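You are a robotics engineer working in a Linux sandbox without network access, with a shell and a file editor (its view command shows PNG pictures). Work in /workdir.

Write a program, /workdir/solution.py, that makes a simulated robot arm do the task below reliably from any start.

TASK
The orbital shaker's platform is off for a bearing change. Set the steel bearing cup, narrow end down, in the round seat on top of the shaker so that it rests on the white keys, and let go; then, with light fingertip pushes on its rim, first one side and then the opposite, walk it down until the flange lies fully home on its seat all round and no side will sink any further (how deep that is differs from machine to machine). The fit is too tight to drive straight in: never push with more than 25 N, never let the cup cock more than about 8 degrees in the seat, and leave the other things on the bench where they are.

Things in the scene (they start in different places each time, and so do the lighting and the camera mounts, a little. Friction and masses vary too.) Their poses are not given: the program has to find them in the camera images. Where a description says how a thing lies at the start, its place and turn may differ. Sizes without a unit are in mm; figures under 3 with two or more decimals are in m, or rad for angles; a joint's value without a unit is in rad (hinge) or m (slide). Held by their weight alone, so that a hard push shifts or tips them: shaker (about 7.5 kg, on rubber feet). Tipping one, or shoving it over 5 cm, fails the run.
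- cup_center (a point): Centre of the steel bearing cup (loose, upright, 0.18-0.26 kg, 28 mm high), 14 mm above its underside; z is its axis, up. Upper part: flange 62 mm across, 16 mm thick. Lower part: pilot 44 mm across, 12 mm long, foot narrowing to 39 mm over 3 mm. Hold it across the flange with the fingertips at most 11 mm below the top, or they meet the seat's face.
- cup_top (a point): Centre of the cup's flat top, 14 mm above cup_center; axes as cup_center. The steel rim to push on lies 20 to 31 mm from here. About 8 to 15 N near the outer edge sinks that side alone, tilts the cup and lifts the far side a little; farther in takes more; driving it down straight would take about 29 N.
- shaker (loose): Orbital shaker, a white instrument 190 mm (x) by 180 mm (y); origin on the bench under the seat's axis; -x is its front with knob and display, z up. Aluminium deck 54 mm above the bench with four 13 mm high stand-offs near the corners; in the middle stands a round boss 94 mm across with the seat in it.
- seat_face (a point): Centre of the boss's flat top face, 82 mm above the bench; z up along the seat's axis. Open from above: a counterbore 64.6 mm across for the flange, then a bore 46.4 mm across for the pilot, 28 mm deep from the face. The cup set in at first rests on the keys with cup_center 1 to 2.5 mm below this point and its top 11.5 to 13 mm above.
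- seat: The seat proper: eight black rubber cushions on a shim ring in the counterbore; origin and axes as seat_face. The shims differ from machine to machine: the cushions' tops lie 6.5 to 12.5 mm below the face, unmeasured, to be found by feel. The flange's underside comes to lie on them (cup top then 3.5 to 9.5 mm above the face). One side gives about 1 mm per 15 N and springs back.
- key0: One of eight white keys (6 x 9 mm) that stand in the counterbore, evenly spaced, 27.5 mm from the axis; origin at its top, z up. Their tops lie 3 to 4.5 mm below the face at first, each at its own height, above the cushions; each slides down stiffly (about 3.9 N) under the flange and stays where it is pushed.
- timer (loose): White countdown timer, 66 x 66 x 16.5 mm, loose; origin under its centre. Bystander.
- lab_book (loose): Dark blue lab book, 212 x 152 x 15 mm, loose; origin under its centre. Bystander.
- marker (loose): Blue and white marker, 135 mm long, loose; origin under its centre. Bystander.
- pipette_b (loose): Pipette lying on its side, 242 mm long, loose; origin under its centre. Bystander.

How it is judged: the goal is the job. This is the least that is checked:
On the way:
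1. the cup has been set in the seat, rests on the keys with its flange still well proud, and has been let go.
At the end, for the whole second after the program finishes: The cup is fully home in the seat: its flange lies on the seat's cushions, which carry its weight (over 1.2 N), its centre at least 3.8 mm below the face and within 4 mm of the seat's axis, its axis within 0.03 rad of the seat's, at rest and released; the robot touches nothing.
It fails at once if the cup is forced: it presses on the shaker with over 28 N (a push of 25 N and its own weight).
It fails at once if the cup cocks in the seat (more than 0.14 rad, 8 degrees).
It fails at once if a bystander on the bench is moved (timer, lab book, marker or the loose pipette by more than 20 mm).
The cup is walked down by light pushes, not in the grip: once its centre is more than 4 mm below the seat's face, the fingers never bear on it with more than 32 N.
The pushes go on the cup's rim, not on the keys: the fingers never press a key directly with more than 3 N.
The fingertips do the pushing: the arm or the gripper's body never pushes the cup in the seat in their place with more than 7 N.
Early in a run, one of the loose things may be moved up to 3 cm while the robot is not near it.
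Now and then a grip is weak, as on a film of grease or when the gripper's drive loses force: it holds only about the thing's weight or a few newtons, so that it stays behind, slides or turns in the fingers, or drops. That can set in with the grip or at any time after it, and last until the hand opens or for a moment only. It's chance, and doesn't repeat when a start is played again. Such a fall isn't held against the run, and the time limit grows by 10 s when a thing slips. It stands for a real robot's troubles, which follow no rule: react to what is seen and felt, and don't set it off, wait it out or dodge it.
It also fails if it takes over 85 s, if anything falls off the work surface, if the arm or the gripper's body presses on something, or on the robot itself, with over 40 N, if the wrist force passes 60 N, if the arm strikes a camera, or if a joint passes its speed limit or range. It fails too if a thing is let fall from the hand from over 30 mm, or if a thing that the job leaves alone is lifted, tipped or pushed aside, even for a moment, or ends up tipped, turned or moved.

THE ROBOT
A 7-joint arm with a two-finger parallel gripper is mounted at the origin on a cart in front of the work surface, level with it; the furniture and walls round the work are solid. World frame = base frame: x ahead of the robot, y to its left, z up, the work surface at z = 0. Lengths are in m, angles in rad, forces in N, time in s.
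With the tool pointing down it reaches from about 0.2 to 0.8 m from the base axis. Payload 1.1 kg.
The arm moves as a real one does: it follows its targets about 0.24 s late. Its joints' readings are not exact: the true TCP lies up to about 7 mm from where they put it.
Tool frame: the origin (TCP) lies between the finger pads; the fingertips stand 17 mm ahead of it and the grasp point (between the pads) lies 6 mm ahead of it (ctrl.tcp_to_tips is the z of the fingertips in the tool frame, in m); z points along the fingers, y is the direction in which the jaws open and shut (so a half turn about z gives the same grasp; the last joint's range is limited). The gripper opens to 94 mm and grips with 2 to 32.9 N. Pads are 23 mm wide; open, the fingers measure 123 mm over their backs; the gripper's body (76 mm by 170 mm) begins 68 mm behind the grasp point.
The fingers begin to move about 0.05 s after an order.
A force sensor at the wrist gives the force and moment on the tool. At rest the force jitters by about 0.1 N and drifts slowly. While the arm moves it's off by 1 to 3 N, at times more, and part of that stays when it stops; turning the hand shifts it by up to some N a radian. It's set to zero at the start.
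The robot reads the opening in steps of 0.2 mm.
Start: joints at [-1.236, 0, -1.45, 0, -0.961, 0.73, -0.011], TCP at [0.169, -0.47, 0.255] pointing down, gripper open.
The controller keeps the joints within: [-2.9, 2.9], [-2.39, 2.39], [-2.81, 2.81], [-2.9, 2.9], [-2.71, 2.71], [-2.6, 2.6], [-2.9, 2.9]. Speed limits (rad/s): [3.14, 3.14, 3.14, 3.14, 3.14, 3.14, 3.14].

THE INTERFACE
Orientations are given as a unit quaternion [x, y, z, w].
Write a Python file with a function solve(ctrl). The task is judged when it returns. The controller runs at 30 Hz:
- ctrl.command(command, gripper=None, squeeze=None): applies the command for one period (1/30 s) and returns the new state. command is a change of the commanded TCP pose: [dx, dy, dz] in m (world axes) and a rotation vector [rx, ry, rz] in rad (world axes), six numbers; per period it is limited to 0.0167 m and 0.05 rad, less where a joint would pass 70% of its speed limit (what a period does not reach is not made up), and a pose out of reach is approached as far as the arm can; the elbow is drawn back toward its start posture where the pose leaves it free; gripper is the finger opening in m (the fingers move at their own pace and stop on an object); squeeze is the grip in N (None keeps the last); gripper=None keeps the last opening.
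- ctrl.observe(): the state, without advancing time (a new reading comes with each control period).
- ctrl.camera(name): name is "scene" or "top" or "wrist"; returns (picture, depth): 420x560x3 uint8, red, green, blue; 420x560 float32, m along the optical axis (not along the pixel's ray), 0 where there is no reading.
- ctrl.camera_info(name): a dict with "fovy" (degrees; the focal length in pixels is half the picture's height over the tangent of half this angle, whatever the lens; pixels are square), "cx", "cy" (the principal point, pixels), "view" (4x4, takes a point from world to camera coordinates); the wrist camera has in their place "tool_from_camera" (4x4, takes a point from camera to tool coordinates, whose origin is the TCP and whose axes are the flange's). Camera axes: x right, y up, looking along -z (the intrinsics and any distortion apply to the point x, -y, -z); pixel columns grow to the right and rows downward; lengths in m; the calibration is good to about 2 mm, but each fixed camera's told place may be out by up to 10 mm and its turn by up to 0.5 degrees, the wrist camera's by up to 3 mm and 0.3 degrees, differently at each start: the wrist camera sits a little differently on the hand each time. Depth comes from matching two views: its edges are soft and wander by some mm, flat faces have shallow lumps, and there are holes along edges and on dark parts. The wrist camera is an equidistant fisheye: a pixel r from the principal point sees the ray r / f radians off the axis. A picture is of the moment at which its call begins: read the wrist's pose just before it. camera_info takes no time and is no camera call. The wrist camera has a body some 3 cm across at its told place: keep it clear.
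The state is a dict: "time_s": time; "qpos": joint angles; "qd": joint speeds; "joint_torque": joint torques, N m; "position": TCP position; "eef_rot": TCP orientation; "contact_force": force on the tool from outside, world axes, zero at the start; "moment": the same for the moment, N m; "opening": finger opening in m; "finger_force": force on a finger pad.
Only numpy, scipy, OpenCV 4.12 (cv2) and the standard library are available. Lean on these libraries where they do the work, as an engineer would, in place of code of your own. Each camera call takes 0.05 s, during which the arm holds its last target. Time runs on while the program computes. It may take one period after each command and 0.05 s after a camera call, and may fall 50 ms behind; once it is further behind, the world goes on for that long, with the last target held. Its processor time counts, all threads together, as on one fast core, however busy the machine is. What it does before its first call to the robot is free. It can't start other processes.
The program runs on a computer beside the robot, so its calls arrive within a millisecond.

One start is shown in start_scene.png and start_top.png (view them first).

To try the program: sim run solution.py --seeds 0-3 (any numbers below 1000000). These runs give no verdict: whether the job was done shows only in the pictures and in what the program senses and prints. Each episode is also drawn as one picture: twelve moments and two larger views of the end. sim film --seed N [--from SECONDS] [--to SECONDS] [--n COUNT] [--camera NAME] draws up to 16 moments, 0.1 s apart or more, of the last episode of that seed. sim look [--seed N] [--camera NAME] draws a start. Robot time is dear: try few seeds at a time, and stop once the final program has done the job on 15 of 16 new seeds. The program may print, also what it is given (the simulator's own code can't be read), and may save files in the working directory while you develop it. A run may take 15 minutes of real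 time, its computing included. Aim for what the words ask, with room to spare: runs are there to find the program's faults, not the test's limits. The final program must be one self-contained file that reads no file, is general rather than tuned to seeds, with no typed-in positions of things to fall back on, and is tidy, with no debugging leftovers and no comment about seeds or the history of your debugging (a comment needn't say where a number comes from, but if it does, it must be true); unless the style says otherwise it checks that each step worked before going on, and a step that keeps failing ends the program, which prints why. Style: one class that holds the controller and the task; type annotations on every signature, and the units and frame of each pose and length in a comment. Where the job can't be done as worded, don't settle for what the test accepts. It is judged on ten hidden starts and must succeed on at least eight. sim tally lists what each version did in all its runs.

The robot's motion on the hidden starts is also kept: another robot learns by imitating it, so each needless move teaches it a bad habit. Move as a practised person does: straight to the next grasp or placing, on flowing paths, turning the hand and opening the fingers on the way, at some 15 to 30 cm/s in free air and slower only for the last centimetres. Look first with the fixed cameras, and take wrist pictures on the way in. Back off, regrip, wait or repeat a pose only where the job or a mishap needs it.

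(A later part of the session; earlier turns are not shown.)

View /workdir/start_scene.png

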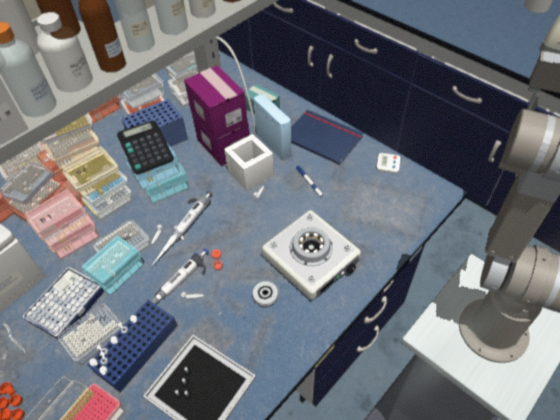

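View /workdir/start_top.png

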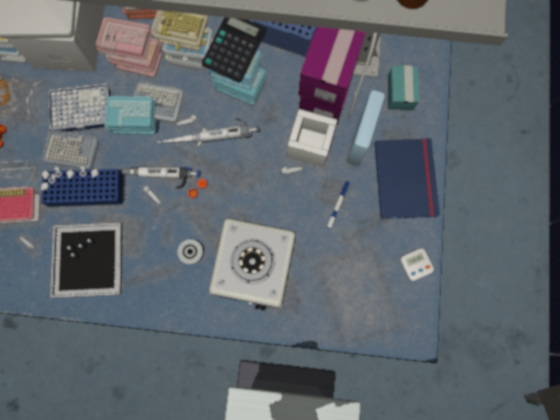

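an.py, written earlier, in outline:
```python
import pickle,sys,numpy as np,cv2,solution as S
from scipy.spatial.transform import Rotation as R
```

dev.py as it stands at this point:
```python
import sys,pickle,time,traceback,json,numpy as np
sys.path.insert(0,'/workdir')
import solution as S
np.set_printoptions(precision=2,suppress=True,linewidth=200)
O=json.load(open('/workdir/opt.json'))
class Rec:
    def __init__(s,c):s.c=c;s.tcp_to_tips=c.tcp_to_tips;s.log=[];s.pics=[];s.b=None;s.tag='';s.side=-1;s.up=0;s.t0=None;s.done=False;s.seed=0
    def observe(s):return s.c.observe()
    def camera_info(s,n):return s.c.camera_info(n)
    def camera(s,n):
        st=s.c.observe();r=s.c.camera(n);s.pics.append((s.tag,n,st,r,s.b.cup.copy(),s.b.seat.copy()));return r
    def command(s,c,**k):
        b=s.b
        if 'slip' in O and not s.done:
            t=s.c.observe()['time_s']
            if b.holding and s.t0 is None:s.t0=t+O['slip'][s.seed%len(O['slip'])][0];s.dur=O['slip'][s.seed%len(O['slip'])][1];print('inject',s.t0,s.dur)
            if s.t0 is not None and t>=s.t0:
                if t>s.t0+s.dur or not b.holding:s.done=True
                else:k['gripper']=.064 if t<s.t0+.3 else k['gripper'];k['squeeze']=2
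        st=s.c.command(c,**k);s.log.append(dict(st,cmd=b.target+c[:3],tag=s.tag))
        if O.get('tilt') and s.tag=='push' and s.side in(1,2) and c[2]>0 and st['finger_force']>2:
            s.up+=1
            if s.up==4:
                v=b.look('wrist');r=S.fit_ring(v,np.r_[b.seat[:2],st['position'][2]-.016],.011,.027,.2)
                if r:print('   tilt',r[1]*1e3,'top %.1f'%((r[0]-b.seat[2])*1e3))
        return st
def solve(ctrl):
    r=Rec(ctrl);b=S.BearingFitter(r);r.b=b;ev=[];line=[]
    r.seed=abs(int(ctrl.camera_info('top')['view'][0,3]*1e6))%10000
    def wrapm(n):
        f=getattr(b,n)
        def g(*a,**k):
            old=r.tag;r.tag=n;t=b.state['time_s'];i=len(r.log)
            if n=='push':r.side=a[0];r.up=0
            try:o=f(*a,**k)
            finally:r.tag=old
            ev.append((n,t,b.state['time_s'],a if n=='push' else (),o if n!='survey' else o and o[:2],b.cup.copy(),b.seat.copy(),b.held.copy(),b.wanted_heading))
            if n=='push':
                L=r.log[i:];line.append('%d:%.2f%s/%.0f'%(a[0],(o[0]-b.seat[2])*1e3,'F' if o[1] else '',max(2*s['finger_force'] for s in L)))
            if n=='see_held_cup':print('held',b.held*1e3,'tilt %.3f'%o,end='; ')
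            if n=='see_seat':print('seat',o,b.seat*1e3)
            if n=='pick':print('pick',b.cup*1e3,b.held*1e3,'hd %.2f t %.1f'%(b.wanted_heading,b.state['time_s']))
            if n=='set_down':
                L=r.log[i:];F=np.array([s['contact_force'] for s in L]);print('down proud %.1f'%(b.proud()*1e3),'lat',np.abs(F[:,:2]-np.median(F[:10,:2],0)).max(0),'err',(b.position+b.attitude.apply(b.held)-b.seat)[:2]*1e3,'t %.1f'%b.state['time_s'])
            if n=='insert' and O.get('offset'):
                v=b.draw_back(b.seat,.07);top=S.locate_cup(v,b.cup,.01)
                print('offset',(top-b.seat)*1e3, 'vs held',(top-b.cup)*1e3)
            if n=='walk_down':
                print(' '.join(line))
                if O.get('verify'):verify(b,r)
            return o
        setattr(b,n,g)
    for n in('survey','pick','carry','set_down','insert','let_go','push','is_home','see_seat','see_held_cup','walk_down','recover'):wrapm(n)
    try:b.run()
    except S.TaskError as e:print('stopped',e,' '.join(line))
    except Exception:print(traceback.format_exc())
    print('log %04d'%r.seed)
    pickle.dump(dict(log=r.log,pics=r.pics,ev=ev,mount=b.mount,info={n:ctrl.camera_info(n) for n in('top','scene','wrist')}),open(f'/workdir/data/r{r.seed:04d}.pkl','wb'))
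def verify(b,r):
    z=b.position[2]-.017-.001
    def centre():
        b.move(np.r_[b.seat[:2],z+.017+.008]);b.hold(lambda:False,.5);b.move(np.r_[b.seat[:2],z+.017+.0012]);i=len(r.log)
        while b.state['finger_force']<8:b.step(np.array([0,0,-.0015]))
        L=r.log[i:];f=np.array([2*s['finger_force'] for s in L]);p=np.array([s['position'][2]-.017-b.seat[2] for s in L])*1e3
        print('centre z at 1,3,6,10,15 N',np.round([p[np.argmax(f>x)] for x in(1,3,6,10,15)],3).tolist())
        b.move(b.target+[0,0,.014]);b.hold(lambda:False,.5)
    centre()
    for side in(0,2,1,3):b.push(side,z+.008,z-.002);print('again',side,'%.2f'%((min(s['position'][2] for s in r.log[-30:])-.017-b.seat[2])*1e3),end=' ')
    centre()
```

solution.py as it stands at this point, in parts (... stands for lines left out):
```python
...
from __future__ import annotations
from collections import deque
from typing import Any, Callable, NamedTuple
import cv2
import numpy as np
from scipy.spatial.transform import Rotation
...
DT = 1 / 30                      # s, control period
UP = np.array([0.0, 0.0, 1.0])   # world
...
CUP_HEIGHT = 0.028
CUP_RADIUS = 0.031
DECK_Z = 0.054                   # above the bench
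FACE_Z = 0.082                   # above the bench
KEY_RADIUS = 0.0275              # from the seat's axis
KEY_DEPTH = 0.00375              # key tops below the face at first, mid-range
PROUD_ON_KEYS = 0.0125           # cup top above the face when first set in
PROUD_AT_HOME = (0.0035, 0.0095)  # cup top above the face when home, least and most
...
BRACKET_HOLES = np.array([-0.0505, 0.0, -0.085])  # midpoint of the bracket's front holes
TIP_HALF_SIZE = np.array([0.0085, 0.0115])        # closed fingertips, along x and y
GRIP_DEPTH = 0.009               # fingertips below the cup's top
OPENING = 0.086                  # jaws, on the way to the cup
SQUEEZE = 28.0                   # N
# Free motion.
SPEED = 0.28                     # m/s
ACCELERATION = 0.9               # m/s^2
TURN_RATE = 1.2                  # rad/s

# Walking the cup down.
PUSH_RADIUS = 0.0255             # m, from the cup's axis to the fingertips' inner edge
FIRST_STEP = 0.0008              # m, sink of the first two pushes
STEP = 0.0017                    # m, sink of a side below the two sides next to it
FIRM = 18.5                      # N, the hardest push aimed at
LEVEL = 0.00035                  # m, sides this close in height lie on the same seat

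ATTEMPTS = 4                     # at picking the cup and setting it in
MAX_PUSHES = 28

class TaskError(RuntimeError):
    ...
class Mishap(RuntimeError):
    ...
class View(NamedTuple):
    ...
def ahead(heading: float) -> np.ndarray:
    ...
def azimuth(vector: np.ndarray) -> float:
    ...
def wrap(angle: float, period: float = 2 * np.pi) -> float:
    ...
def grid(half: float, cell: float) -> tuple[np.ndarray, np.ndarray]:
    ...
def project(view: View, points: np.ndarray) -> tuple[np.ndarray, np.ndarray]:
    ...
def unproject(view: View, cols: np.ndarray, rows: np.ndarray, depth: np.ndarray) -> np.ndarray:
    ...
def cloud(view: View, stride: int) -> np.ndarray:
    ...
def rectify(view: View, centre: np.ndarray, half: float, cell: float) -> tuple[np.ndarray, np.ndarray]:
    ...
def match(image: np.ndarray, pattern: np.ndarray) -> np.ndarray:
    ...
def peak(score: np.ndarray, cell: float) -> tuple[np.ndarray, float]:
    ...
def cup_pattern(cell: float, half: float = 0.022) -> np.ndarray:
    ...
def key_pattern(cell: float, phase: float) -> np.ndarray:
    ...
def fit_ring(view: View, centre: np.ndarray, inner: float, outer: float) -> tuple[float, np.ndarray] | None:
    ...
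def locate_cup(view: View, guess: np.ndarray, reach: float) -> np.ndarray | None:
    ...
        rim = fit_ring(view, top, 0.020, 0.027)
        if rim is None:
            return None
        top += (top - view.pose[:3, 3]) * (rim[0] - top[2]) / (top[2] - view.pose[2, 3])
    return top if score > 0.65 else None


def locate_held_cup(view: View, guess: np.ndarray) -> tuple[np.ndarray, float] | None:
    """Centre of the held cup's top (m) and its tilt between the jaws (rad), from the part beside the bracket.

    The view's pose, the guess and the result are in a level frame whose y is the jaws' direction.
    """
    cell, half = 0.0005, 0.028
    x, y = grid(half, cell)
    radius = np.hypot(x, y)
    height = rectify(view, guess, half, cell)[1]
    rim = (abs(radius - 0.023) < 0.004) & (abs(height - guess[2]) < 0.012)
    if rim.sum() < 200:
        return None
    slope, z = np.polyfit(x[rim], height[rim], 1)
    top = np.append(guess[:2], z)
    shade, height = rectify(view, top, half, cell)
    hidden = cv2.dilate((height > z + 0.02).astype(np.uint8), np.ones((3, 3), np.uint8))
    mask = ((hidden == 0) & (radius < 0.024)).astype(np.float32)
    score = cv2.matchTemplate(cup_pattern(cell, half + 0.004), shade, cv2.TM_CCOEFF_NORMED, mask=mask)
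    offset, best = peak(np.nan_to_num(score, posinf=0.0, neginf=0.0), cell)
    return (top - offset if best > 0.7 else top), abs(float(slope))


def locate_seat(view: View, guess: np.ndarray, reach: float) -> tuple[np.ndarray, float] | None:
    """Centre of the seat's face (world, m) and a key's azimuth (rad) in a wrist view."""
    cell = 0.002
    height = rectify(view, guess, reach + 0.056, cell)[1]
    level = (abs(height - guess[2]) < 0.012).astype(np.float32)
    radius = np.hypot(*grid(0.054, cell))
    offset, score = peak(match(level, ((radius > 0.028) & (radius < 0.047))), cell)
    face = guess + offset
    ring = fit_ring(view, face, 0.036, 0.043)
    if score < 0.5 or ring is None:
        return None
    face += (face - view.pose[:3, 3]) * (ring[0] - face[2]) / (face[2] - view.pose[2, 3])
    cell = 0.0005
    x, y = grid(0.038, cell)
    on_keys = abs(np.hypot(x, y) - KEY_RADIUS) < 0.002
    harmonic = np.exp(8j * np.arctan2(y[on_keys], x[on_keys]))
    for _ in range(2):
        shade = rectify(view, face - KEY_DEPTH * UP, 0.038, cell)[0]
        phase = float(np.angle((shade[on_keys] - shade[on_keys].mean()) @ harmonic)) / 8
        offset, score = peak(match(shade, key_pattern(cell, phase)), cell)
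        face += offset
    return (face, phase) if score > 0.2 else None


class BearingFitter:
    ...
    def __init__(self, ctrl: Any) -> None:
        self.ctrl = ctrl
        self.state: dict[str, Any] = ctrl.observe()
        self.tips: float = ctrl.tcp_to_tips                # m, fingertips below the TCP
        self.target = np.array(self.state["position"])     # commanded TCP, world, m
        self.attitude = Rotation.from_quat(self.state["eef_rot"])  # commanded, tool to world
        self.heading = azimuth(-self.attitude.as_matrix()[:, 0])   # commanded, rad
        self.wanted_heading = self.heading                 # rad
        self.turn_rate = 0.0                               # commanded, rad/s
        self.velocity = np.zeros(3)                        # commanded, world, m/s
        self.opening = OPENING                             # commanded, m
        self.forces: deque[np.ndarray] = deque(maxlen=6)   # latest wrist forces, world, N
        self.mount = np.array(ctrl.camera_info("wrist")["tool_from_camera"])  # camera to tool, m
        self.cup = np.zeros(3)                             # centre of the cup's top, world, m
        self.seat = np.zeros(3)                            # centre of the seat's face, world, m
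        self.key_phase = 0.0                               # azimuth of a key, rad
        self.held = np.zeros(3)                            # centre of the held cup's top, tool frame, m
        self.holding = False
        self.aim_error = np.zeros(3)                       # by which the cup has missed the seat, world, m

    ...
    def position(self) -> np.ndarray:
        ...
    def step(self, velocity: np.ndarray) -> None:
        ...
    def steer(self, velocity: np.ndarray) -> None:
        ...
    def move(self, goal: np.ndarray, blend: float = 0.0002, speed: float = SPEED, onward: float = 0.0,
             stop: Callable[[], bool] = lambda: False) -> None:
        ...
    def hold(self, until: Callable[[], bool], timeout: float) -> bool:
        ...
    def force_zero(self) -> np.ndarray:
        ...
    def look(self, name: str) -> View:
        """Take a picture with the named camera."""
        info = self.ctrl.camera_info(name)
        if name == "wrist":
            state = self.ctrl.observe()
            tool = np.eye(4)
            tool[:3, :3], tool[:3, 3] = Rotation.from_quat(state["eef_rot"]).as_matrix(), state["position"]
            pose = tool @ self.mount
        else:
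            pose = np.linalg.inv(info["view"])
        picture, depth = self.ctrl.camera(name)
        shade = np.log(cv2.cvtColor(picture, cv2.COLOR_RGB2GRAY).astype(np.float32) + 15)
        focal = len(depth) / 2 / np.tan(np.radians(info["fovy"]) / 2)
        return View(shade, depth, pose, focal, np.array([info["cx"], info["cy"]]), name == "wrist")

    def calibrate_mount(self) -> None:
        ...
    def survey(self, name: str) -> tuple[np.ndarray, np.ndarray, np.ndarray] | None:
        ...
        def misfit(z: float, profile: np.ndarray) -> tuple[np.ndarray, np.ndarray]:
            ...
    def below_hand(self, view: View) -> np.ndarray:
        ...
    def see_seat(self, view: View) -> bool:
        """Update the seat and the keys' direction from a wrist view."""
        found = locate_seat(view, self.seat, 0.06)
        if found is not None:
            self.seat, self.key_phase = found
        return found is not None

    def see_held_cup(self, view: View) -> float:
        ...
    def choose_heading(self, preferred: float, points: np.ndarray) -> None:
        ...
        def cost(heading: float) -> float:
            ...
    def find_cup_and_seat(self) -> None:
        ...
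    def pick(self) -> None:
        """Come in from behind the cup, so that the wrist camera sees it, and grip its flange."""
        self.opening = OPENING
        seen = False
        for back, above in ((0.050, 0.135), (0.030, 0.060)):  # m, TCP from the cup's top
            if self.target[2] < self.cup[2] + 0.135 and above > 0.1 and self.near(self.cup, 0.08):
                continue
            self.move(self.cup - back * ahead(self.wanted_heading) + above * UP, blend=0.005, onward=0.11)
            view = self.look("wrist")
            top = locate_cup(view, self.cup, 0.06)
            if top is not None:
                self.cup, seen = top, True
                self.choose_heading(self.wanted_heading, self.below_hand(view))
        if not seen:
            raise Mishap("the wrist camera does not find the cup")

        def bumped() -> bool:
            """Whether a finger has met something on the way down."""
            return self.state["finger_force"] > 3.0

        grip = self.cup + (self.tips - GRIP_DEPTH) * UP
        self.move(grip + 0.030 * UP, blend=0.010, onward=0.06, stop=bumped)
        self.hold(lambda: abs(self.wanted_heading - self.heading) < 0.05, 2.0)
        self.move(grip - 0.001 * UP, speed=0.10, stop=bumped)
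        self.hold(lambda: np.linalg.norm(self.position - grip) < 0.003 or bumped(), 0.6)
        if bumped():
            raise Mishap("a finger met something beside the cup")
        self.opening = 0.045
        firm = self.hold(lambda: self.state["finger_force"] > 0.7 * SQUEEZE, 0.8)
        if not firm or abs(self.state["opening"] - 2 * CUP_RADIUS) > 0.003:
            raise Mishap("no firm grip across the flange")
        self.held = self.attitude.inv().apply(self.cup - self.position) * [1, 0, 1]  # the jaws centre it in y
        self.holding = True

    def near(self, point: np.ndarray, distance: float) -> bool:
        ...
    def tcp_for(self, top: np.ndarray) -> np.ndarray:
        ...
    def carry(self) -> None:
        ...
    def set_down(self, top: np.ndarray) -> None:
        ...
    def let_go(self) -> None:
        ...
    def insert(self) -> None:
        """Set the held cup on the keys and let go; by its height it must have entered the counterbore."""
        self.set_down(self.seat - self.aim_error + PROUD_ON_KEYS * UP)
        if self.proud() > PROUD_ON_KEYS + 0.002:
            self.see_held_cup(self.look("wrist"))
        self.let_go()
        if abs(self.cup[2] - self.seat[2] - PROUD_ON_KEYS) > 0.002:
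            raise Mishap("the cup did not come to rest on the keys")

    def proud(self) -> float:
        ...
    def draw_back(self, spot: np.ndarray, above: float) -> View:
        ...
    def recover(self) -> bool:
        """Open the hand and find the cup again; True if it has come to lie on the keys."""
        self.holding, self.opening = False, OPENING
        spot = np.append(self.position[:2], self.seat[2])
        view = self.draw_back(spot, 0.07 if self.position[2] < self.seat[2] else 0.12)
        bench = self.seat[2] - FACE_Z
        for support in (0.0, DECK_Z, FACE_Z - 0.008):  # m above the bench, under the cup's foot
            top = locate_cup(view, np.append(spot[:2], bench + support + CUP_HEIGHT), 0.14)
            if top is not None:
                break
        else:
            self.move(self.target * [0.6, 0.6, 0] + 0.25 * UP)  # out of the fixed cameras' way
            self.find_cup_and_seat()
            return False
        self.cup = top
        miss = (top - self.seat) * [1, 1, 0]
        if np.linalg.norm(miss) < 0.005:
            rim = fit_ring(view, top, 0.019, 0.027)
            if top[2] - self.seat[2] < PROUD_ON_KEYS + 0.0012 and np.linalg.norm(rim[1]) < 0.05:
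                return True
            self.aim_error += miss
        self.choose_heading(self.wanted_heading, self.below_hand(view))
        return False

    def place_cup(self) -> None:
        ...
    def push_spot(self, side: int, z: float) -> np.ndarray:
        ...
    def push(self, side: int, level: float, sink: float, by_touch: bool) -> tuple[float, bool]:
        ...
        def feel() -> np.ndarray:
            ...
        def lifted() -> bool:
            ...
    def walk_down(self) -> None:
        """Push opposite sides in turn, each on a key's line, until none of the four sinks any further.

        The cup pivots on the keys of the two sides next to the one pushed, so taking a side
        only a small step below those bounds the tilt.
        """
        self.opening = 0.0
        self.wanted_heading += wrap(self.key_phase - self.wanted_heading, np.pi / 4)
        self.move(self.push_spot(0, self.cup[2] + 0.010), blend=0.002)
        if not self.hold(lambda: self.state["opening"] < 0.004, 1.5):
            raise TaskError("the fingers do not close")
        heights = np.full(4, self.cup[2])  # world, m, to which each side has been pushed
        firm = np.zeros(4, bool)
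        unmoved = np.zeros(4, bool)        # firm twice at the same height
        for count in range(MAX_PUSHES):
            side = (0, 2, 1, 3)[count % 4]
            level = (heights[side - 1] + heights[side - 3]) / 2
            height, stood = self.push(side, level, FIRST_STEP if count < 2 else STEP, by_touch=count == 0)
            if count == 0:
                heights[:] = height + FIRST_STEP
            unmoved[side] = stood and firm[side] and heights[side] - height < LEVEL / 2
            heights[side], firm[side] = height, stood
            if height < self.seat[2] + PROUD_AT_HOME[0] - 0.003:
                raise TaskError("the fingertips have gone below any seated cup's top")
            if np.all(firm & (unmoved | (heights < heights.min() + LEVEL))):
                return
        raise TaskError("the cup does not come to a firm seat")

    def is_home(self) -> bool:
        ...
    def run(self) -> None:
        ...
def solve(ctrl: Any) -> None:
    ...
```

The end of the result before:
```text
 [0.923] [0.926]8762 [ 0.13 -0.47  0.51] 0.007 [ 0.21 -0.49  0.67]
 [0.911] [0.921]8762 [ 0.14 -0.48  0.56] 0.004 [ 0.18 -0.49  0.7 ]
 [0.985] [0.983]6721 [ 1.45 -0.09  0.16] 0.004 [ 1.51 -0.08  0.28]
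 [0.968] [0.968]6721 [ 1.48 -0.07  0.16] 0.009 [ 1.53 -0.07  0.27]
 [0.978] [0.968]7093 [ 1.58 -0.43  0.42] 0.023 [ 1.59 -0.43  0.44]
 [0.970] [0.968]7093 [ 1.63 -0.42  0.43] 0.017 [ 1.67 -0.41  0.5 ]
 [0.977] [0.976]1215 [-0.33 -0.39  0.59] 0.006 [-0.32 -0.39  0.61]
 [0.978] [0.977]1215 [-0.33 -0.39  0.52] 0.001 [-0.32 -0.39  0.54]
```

```bash
cd /workdir; python3 - <<'E'
s=open('dev.py').read()
s=s.replace("r=S.fit_ring(v,np.r_[b.seat[:2],st['position'][2]-.016],.011,.027,.2)","r=ring(v,np.r_[b.seat[:2],st['position'][2]-.016])")
s=s.replace("b.push(side,z+.008,z-.002)","b.push(side,z,.002,False)")
s=s.replace("    def wrapm(n):","    if 'aim' in O:b.aim_error=np.array(O['aim'][r.seed%len(O['aim'])])*1e-3;print('aim',b.aim_error*1e3)\n    def wrapm(n):")
s+='''
def ring(v,c):
    x,y=S.grid(.027,.001);h=S.rectify(v,c,.027,.001)[1];m=(np.hypot(x,y)>.019)&(np.hypot(x,y)<.027)&(abs(h-c[2])<.007)
    if m.sum()<250:return None
    p=np.linalg.lstsq(np.c_[np.ones(m.sum()),x[m],y[m]],h[m],rcond=None)[0];return p[0],p[1:]
'''
open('dev.py','w').write(s)
E
echo '{"tilt":1,"offset":1}' > opt.json; sim run dev.py --seeds 5-8
```

```text
seed 5: ran (41.37 s, 0.05 s of it while the program computed)
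  peaks (forces smoothed over 0.04 s; joint_speed as a share of its limit): {'wrist_N': 19.87, 'joint_speed': 0.24}
  printed:
    pick [ 563.39 -155.09   25.88] [-0.22  0.    8.8 ] hd 0.90 t 3.7
    held [-0.37 -0.41  8.1 ] tilt 0.002; seat True [567.57   7.32  80.54]
    held [-0.3  -0.4   8.15] tilt 0.000; seat True [567.16   6.94  80.32]
    down proud 13.0 lat [2.19 1.12] err [-0.33  0.19] t 7.1
    offset [-0.81  0.63 12.77] vs held [-0.49  0.44 -0.22]
       tilt [1.94 6.47] top 12.9
       tilt [ 45.95 -36.33] top 12.1
       tilt [24.58 51.69] top 10.1
       tilt [ 32.59 -23.96] top 8.1
       tilt [23.55 49.23] top 6.2
       tilt [ 27.4  -19.26] top 4.5
       tilt [ 5.9  23.53] top 4.4
    0:12.34/6 2:12.35/10 1:10.44/16 3:10.38/11 0:8.66/11 2:8.32/14 1:6.95F/18 3:6.55/11 0:5.05/11 2:4.49/14 1:3.65F/19 3:3.53F/19 0:3.43F/18 2:3.51F/19
    cup top 3.9 mm above the face, tilt 0.002 rad
    the cup is home
    log 1215
seed 6: ran (46.22 s, 0.05 s of it while the program computed)
  peaks (forces smoothed over 0.04 s; joint_speed as a share of its limit): {'wrist_N': 21.09, 'joint_speed': 0.37}
  printed:
    pick [ 518.84 -189.17   26.32] [-0.54  0.    8.76] hd 1.32 t 4.1
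    held [-0.52 -0.35  8.14] tilt 0.019; seat True [544.29 124.28  80.72]
    held [-0.52 -0.31  8.15] tilt 0.016; seat True [544.12 124.02  80.7 ]
    down proud 13.0 lat [2.63 0.98] err [-0.14 -0.2 ] t 8.0
    offset [-0.99 -0.03 12.68] vs held [-0.85  0.18 -0.34]
       tilt [-2.03 15.17] top 13.0
       tilt [ 26.92 -25.85] top 11.9
       tilt [16.86 50.17] top 10.5
       tilt [ 33.97 -24.92] top 8.5
       tilt [15.73 52.97] top 6.6
       tilt [ 23.4  -19.05] top 4.9
       tilt [-1.92 15.38] top 4.2
       tilt [  7.27 -15.89] top 4.0
    0:12.44/4 2:12.14/6 1:10.71/16 3:10.49/11 0:8.83/11 2:8.58/14 1:7.12F/19 3:6.72/11 0:5.23/11 2:4.71/14 1:3.62F/18 3:3.59/16 0:3.09F/19 2:3.19F/21 1:3.21F/19 3:3.15F/19
    cup top 3.9 mm above the face, tilt 0.002 rad
    the cup is home
    log 8669
seed 7: ran (47.62 s)
  peaks (forces smoothed over 0.04 s; joint_speed as a share of its limit): {'wrist_N': 20.85, 'joint_speed': 0.31}
  printed:
    pick [438.2  386.22  25.86] [0.52 0.   8.69] hd 0.28 t 5.6
    held [-1.01 -0.75  7.49] tilt 0.001; seat True [517.41  77.54  79.52]
    held [-1.   -0.75  7.52] tilt 0.002; seat True [517.72  77.82  79.75]
    down proud 13.9 lat [2.43 0.9 ] err [-0.25  0.12] t 9.8
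    offset [-1.17  0.52 12.59] vs held [-0.92  0.4  -1.3 ]
       tilt [  0.45 -75.76] top 13.3
       tilt [35.76  4.87] top 10.7
       tilt [ -1.55 -63.69] top 9.8
       tilt [-9.79  0.53] top 7.5
       tilt [-12.34  -6.64] top 7.9
       tilt [-8.71  0.23] top 7.4
       tilt [-13.1   -7.97] top 7.9
    0:12.93/10 2:13.20/3 1:11.21/15 3:11.22/12 0:9.57/9 2:9.38/15 1:7.88/16 3:7.87/13 0:7.07F/18 2:7.27F/19 1:7.37F/18 3:7.43F/18 0:6.93F/17 2:7.15F/21 1:7.34F/18 3:7.38F/18
    cup top 6.7 mm above the face, tilt 0.002 rad
    the cup is home
    log 6209
seed 8: ran (38.72 s)
  peaks (forces smoothed over 0.04 s; joint_speed as a share of its limit): {'wrist_N': 19.31, 'joint_speed': 0.28}
  printed:
    pick [ 614.99 -116.07   26.28] [-0.18  0.    8.73] hd 0.95 t 4.1
    held [-0.49 -0.52  8.05] tilt 0.008; seat True [543.71 184.42  80.51]
    held [-0.47 -0.53  8.  ] tilt 0.003; seat True [543.77 183.57  80.36]
    down proud 13.3 lat [2.64 0.88] err [-0.25 -0.31] t 8.1
    offset [-1.15 -0.72 12.66] vs held [-0.9  -0.41 -0.63]
       tilt [ 19.47 -55.05] top 12.7
       tilt [41.25 26.12] top 10.9
       tilt [ 13.97 -38.82] top 9.7
       tilt [-8.9 -5.6] top 8.7
       tilt [ -4.56 -12.36] top 8.9
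    0:12.57/7 2:12.72/1 1:10.89/14 3:10.95/12 0:9.12/10 2:8.95/15 1:8.22F/18 3:8.25F/18 0:7.82F/17 2:8.16F/19 1:8.14F/19 3:8.24F/18
    cup top 8.3 mm above the face, tilt 0.001 rad
    the cup is home
    log 4264
seed 5 drawn, picture: /workdir/pics/film_18_5.png
seed 6 drawn, picture: /workdir/pics/film_18_6.png
seed 7 drawn, picture: /workdir/pics/film_18_7.png
seed 8 drawn, picture: /workdir/pics/film_18_8.png
4 run
```

```bash
cd /workdir; cat > sl.py <<'E'
from an import *
for name in sys.argv[1:]:
    d=pickle.load(open(f'data/r{name}.pkl','rb'))
    seat=d['ev'][-1][6]
    for p in [p for p in d['pics'] if p[0] in('carry',)]:
        v=view(d,p);r=S.fit_ring(v,seat,.036,.043);r2=S.fit_ring(v,seat-[0,0,.028],.06,.08);h=p[2]['position'][2]-.008-seat[2]
        print(name,r[1]*1e3,r2 and r2[1]*1e3,'h %.0f'%(h*1e3),'pred offset',r[1]*h*1e3,'tool',R.from_quat(p[2]['eef_rot']).apply([0,0,1])[:2]*1e3, (S.locate_seat(v,seat,.02)[0]-seat)*1e3)
    L=[s for s in d['log'] if s['tag']=='set_down'];print('   tool at down',R.from_quat(L[-8]['eef_rot']).apply([0,0,1])[:2]*1e3)
    for p in [p for p in d['pics'] if p[0]=='' and p[2]['time_s']>3]:
        v=view(d,p);top=S.locate_cup(v,seat+[0,0,.012],.01)
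        x,y=S.grid(.06,.0005);sh,h=S.rectify(v,seat,.06,.0005);print('   released',(top-seat)*1e3,'tool',R.from_quat(p[2]['eef_rot']).apply([0,0,1])[:2]*1e3,S.fit_ring(v,seat,.037,.044)[1]*1e3)
E
python3 sl.py 1215 8669 6209 4264 8762 6721 7093
```

```text
1215 [-12.68   4.31] [-10.75   4.23] h 73 pred offset [-0.92  0.31] tool [9.63 0.33] [0.41 0.38 0.21]
1215 [-11.33   2.72] [-11.16   2.92] h 62 pred offset [-0.7   0.17] tool [2.31 1.71] [ 0.    0.   -0.01]
   tool at down [1.24 1.89]
   released [-0.81  0.63 12.76] tool [3.87 1.61] [-10.39   2.42]
8669 [-15.55  -0.62] [-14.01   0.59] h 69 pred offset [-1.08 -0.04] tool [6.81 3.16] [0.16 0.26 0.02]
8669 [-13.27  -1.62] [-13.95  -1.31] h 67 pred offset [-0.89 -0.11] tool [8.   3.81] [ 0.    0.   -0.02]
   tool at down [1.68 1.86]
   released [-0.98 -0.03 12.68] tool [3.68 1.77] [-15.33  -2.38]
6209 [-13.95  -1.07] [-15.07  -3.02] h 69 pred offset [-0.97 -0.07] tool [9.88 0.74] [-0.3  -0.27 -0.22]
6209 [-14.75  -1.35] [-14.93  -1.45] h 57 pred offset [-0.84 -0.08] tool [ 1.04 -1.1 ] [ 0.   -0.    0.01]
   tool at down [2.27 0.45]
   released [-1.16  0.53 12.58] tool [5.76 0.96] [-15.36  -3.29]
4264 [-10.6   -2.69] [-10.47  -2.56] h 69 pred offset [-0.73 -0.19] tool [8.17 3.19] [-0.06  0.84  0.16]
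4264 [-10.42  -4.74] [-10.94  -3.9 ] h 63 pred offset [-0.66 -0.3 ] tool [3.31 2.72] [ 0.   -0.    0.03]
   tool at down [1.56 2.29]
   released [-1.14 -0.72 12.67] tool [5.09 1.4 ] [-12.82  -5.29]
8762 [-10.96  -6.41] [-11.2   -3.15] h 68 pred offset [-0.75 -0.44] tool [4.57 2.83] [-0.14  0.42 -0.32]
8762 [-9.94 -5.7 ] [-11.52  -4.42] h 61 pred offset [-0.6  -0.35] tool [2.76 2.57] [0. 0. 0.]
   tool at down [2.11 0.85]
   released [-0.36 -1.19 12.31] tool [4.74 1.9 ] [-10.33  -5.58]
6721 [-15.42  -2.36] [-14.26   1.05] h 69 pred offset [-1.06 -0.16] tool [9.07 0.85] [-0.32  0.02 -0.17]
6721 [-13.54   0.94] [-14.57   1.43] h 62 pred offset [-0.83  0.06] tool [ 1.54 -0.01] [ 0.   -0.    0.02]
   tool at down [0.95 1.69]
   released [-0.41  1.36 12.86] tool [5.44 1.67] [-14.16  -2.05]
7093 [-14.45   2.31] [-14.07   2.25] h 70 pred offset [-1.01  0.16] tool [ 9.78 -0.79] [-0.27  0.02 -0.09]
7093 [-13.94   2.42] [-13.16   3.6 ] h 58 pred offset [-0.81  0.14] tool [ 0.41 -1.2 ] [-0.    0.   -0.01]
   tool at down [1.98 0.17]
   released [ 0.4  -0.03 12.42] tool [5.26 0.04] [-15.69   2.58]
```

```bash
cd /workdir; python3 - <<'E'
s=open('solution.py').read()
def rep(a,b):
    global s
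    assert s.count(a)==1,a
    s=s.replace(a,b)
rep("FIRST_STEP = 0.0008","FIRST_STEP = 0.0012")
rep("STEP = 0.0017","STEP = 0.0018")
rep('''-> tuple[np.ndarray, float] | None:
    """Centre of the seat's face (world, m) and a key's azimuth (rad) in a wrist view."""''','''-> tuple[np.ndarray, np.ndarray, float] | None:
    """Centre of the seat's face (world, m), its slopes along x and y and a key's azimuth (rad).

    The wrist view is searched within `reach` (m) of a guess (world, m).
    """''')
rep("return (face, phase) if","return (face, ring[1], phase) if")
rep('''        """Update the seat and the keys' direction from a wrist view."""
        found = locate_seat(view, self.seat, 0.06)
        if found is not None:
            self.seat, self.key_phase = found
        return found is not None
''','''        """Update the seat from a wrist view. Its face is level, so a slope seen is the hand's own lean."""
        found = locate_seat(view, self.seat, 0.06)
        if found is None:
            return False
        face, slope, self.key_phase = found
        levelling = Rotation.from_rotvec([-slope[1], slope[0], 0.0])
        self.seat = self.position + levelling.apply(face - self.position)
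        self.lean = levelling * self.lean
        return True
''')
rep('''            tool[:3, :3], tool[:3, 3] = Rotation.from_quat(state["eef_rot"]).as_matrix(), state["position"]
''','''            tool[:3, :3] = (self.lean * Rotation.from_quat(state["eef_rot"])).as_matrix()
            tool[:3, 3] = state["position"]
''')
rep('''        self.cup = np.zeros(3)   ''','''        self.lean = Rotation.identity()                    # of the hand beyond what the joints tell, world
        self.cup = np.zeros(3)   ''')
rep('''            if self.target[2] < self.cup[2] + 0.135 and above > 0.1 and self.near(self.cup, 0.08):
                continue
''','')
rep("0.07 if self.position[2] < self.seat[2] else 0.12","0.08 if self.position[2] < self.seat[2] else 0.12")
rep("if self.proud() > PROUD_ON_KEYS + 0.002:","if abs(self.proud() - PROUD_ON_KEYS) > 0.0025:")
rep("PROUD_ON_KEYS) > 0.002:\n            raise","PROUD_ON_KEYS) > 0.0025:\n            raise")
rep("heights.min() + LEVEL","np.sort(heights)[1] + LEVEL")
open('solution.py','w').write(s)
s=open('dev.py').read()
s=s.replace("            old=r.tag;","            if n=='walk_down' and O.get('nowalk'):raise S.TaskError('test ends at %.1f'%b.state['time_s'])\n            old=r.tag;")
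s=s.replace("            if n=='pick':","            if n=='recover':print('recover',o,b.cup*1e3,b.aim_error*1e3,'t %.1f'%b.state['time_s'])\n            if n=='pick':")
open('dev.py','w').write(s)
E
echo '{"nowalk":1,"offset":1,"aim":[[2.2,0,0],[0,2.2,0],[-2.5,2.5,0]]}' > opt.json; sim run dev.py --seeds 9-12
echo '{"nowalk":1,"offset":1,"slip":[[0.5,1],[0.8,1],[1.1,1],[1.4,1],[1.8,1],[2.3,1],[2.8,1]]}' > opt.json; sim run dev.py --seeds 13-20
```

```text
seed 9: ran (10.68 s)
  peaks (forces smoothed over 0.04 s; joint_speed as a share of its limit): {'wrist_N': 4.44, 'joint_speed': 0.2}
  printed:
    aim [0.  2.2 0. ]
    pick [510.28 -66.5   27.57] [0.36 0.   8.35] hd 0.48 t 4.2
    held [ 0.38 -0.43  8.57] tilt 0.012; seat True [499.38 136.84  81.74]
    held [ 0.37 -0.45  8.56] tilt 0.011; seat True [499.42 136.27  81.77]
    down proud 12.3 lat [1.55 2.46] err [-0.06 -1.82] t 8.0
    offset [-0.2  -1.67 12.45] vs held [-0.14  0.16  0.15]
    stopped test ends at 9.3 
    log 7879
seed 10: ran (12.78 s)
  peaks (forces smoothed over 0.04 s; joint_speed as a share of its limit): {'wrist_N': 5.52, 'joint_speed': 0.36}
  printed:
    aim [2.2 0.  0. ]
    pick [455.01 326.71  26.92] [0.13 0.   8.79] hd 0.53 t 5.6
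    held [-1.35 -0.22  8.27] tilt 0.008; seat True [492.03 -38.43  81.72]
    held [-1.31 -0.21  8.39] tilt 0.002; seat True [491.92 -38.8   81.53]
    down proud 12.8 lat [1.47 1.23] err [-1.83 -0.01] t 10.1
    offset [-1.56  0.01 12.5 ] vs held [ 0.26  0.02 -0.32]
    stopped test ends at 11.4 
    log 1281
seed 11: ran (10.57 s)
  peaks (forces smoothed over 0.04 s; joint_speed as a share of its limit): {'wrist_N': 6.34, 'joint_speed': 0.24}
  printed:
    aim [0.  2.2 0. ]
    pick [ 375.83 -213.92   26.85] [0.19 0.   8.4 ] hd 0.31 t 3.5
    held [ 0.22 -0.68  7.82] tilt 0.018; seat True [436.68 142.7   81.62]
    held [ 0.14 -0.76  7.65] tilt 0.007; seat True [437.94 140.83  81.67]
    down proud 15.9 lat [2.5  1.09] err [ 0.14 -2.61] t 7.5
    held [ 0.25 -0.72  7.7 ] tilt 0.020; 8.1 s: the cup did not come to rest on the keys
    recover True [437.07 139.46  93.76] [0.  2.2 0. ] t 9.2
    stopped test ends at 9.2 
    log 5557
seed 12: ran (11.98 s)
  peaks (forces smoothed over 0.04 s; joint_speed as a share of its limit): {'wrist_N': 4.36, 'joint_speed': 0.26}
  printed:
    aim [2.2 0.  0. ]
    pick [600.1  313.64  27.44] [0.33 0.   8.74] hd 0.57 t 5.4
    held [-1.35  0.03  8.51] tilt 0.009; seat True [615.42 129.46  82.4 ]
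    held [-1.39  0.04  8.51] tilt 0.003; seat True [615.36 129.02  82.24]
    down proud 12.5 lat [3.   0.85] err [-1.5   0.55] t 9.3
    offset [-1.39  0.19 12.32] vs held [ 0.12 -0.36 -0.16]
    stopped test ends at 10.6 
    log 3006
seed 9 drawn, picture: /workdir/pics/film_22_9.png
seed 10 drawn, picture: /workdir/pics/film_22_10.png
seed 11 drawn, picture: /workdir/pics/film_22_11.png
seed 12 drawn, picture: /workdir/pics/film_22_12.png
4 run
seed 13: ran (11.55 s)
  peaks (forces smoothed over 0.04 s; joint_speed as a share of its limit): {'wrist_N': 4.36, 'joint_speed': 0.36}
  printed:
    pick [603.9  240.53  27.77] [0.09 0.   8.88] hd 0.46 t 5.6
    inject 7.3667 1
    held [-1.9  -0.46  9.62] tilt 0.016; seat True [558.71 -39.69  82.24]
    7.8 s: the cup is not seen in the fingers
    stopped the fixed cameras do not find an upright cup and the shaker 
    log 5408
seed 14: ran (9.28 s)
  peaks (forces smoothed over 0.04 s; joint_speed as a share of its limit): {'wrist_N': 4.68, 'joint_speed': 0.36}
  printed:
    pick [ 419.85 -126.57   27.94] [-0.46  0.    8.68] hd 1.40 t 4.1
    inject 4.8667 1
    5.3 s: the cup slipped from the fingers
    stopped the fixed cameras do not find an upright cup and the shaker 
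    log 0323
seed 15: ran (9.65 s)
  peaks (forces smoothed over 0.04 s; joint_speed as a share of its limit): {'wrist_N': 5.36, 'joint_speed': 0.33}
  printed:
    pick [ 425.57 -230.05   27.02] [-0.36  0.    8.69] hd 0.55 t 3.9
    inject 6.7333 1
    held [-1.14 -0.24  8.27] tilt 0.005; seat True [514.77  47.32  81.64]
    held [-1.17 -0.27  8.27] tilt 0.004; seat True [515.48  45.22  81.83]
    7.2 s: the cup slipped from the fingers
    recover True [515.16  44.39  94.  ] [0. 0. 0.] t 8.3
    stopped test ends at 8.3 
    log 1385
seed 16: ran (9.85 s)
  peaks (forces smoothed over 0.04 s; joint_speed as a share of its limit): {'wrist_N': 3.72, 'joint_speed': 0.28}
  printed:
    pick [455.26 255.62  26.4 ] [ 1.06 -0.    9.57] hd 0.18 t 4.8
    inject 5.9 1
    6.3 s: the cup slipped from the fingers
    stopped the fixed cameras do not find an upright cup and the shaker 
    log 5924
seed 17: ran (1.45 s)
  peaks (forces smoothed over 0.04 s; joint_speed as a share of its limit): {'wrist_N': 0.02, 'joint_speed': 0.0}
  printed:
    stopped the fixed cameras do not find an upright cup and the shaker 
    log 1329
seed 18: ran (15.07 s)
  peaks (forces smoothed over 0.04 s; joint_speed as a share of its limit): {'wrist_N': 5.35, 'joint_speed': 0.37}
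  printed:
    bracket not recognised: using the wrist camera's told place
    pick [ 501.95 -204.38   29.56] [-0.21  0.    8.68] hd 1.31 t 4.1
    inject 4.5667 1
    5.0 s: the cup slipped from the fingers
    recover False [ 507.48 -203.67   30.08] [0. 0. 0.] t 6.5
    pick [ 508.35 -203.29   30.09] [-0.75 -0.    8.69] hd 1.66 t 8.6
    held [-0.22 -1.03  9.57] tilt 0.022; seat True [583.84  40.6   84.04]
    held [-0.26 -1.01  9.49] tilt 0.018; seat True [583.49  40.25  83.97]
    down proud 12.2 lat [3.69 1.57] err [-0.03  0.41] t 12.4
    offset [ 0.5   0.04 12.36] vs held [ 0.53 -0.37  0.21]
    stopped test ends at 13.7 
    log 8253
seed 19: ran (9.25 s)
  peaks (forces smoothed over 0.04 s; joint_speed as a share of its limit): {'wrist_N': 3.91, 'joint_speed': 0.25}
  printed:
    pick [464.72 -93.67  27.06] [0.01 0.   8.61] hd 0.81 t 3.8
    inject 5.2333 1
    held [ 0.37 -0.13  8.64] tilt 0.009; seat True [564.95 102.38  81.47]
    5.4 s: the cup is not seen in the fingers
    stopped the fixed cameras do not find an upright cup and the shaker 
    log 9145
seed 20: ran (9.48 s)
  peaks (forces smoothed over 0.04 s; joint_speed as a share of its limit): {'wrist_N': 9.47, 'joint_speed': 0.26}
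  printed:
    pick [ 432.63 -153.84   26.9 ] [0.07 0.   8.56] hd 0.62 t 3.5
    inject 5.3333 1
    held [-0.46 -0.05  8.1 ] tilt 0.003; seat True [461.4   14.53  81.57]
    held [-0.65 -0.07  7.97] tilt 0.001; seat True [461.    14.58  81.57]
    5.8 s: the cup slipped from the fingers
    stopped the fixed cameras do not find an upright cup and the shaker 
    log 7018
seed 13 drawn, picture: /workdir/pics/film_30_13.png
seed 14 drawn, picture: /workdir/pics/film_30_14.png
seed 15 drawn, picture: /workdir/pics/film_30_15.png
seed 16 drawn, picture: /workdir/pics/film_30_16.png
seed 18 drawn, picture: /workdir/pics/film_30_18.png
seed 19 drawn, picture: /workdir/pics/film_30_19.png
seed 20 drawn, picture: /workdir/pics/film_30_20.png
8 run
```

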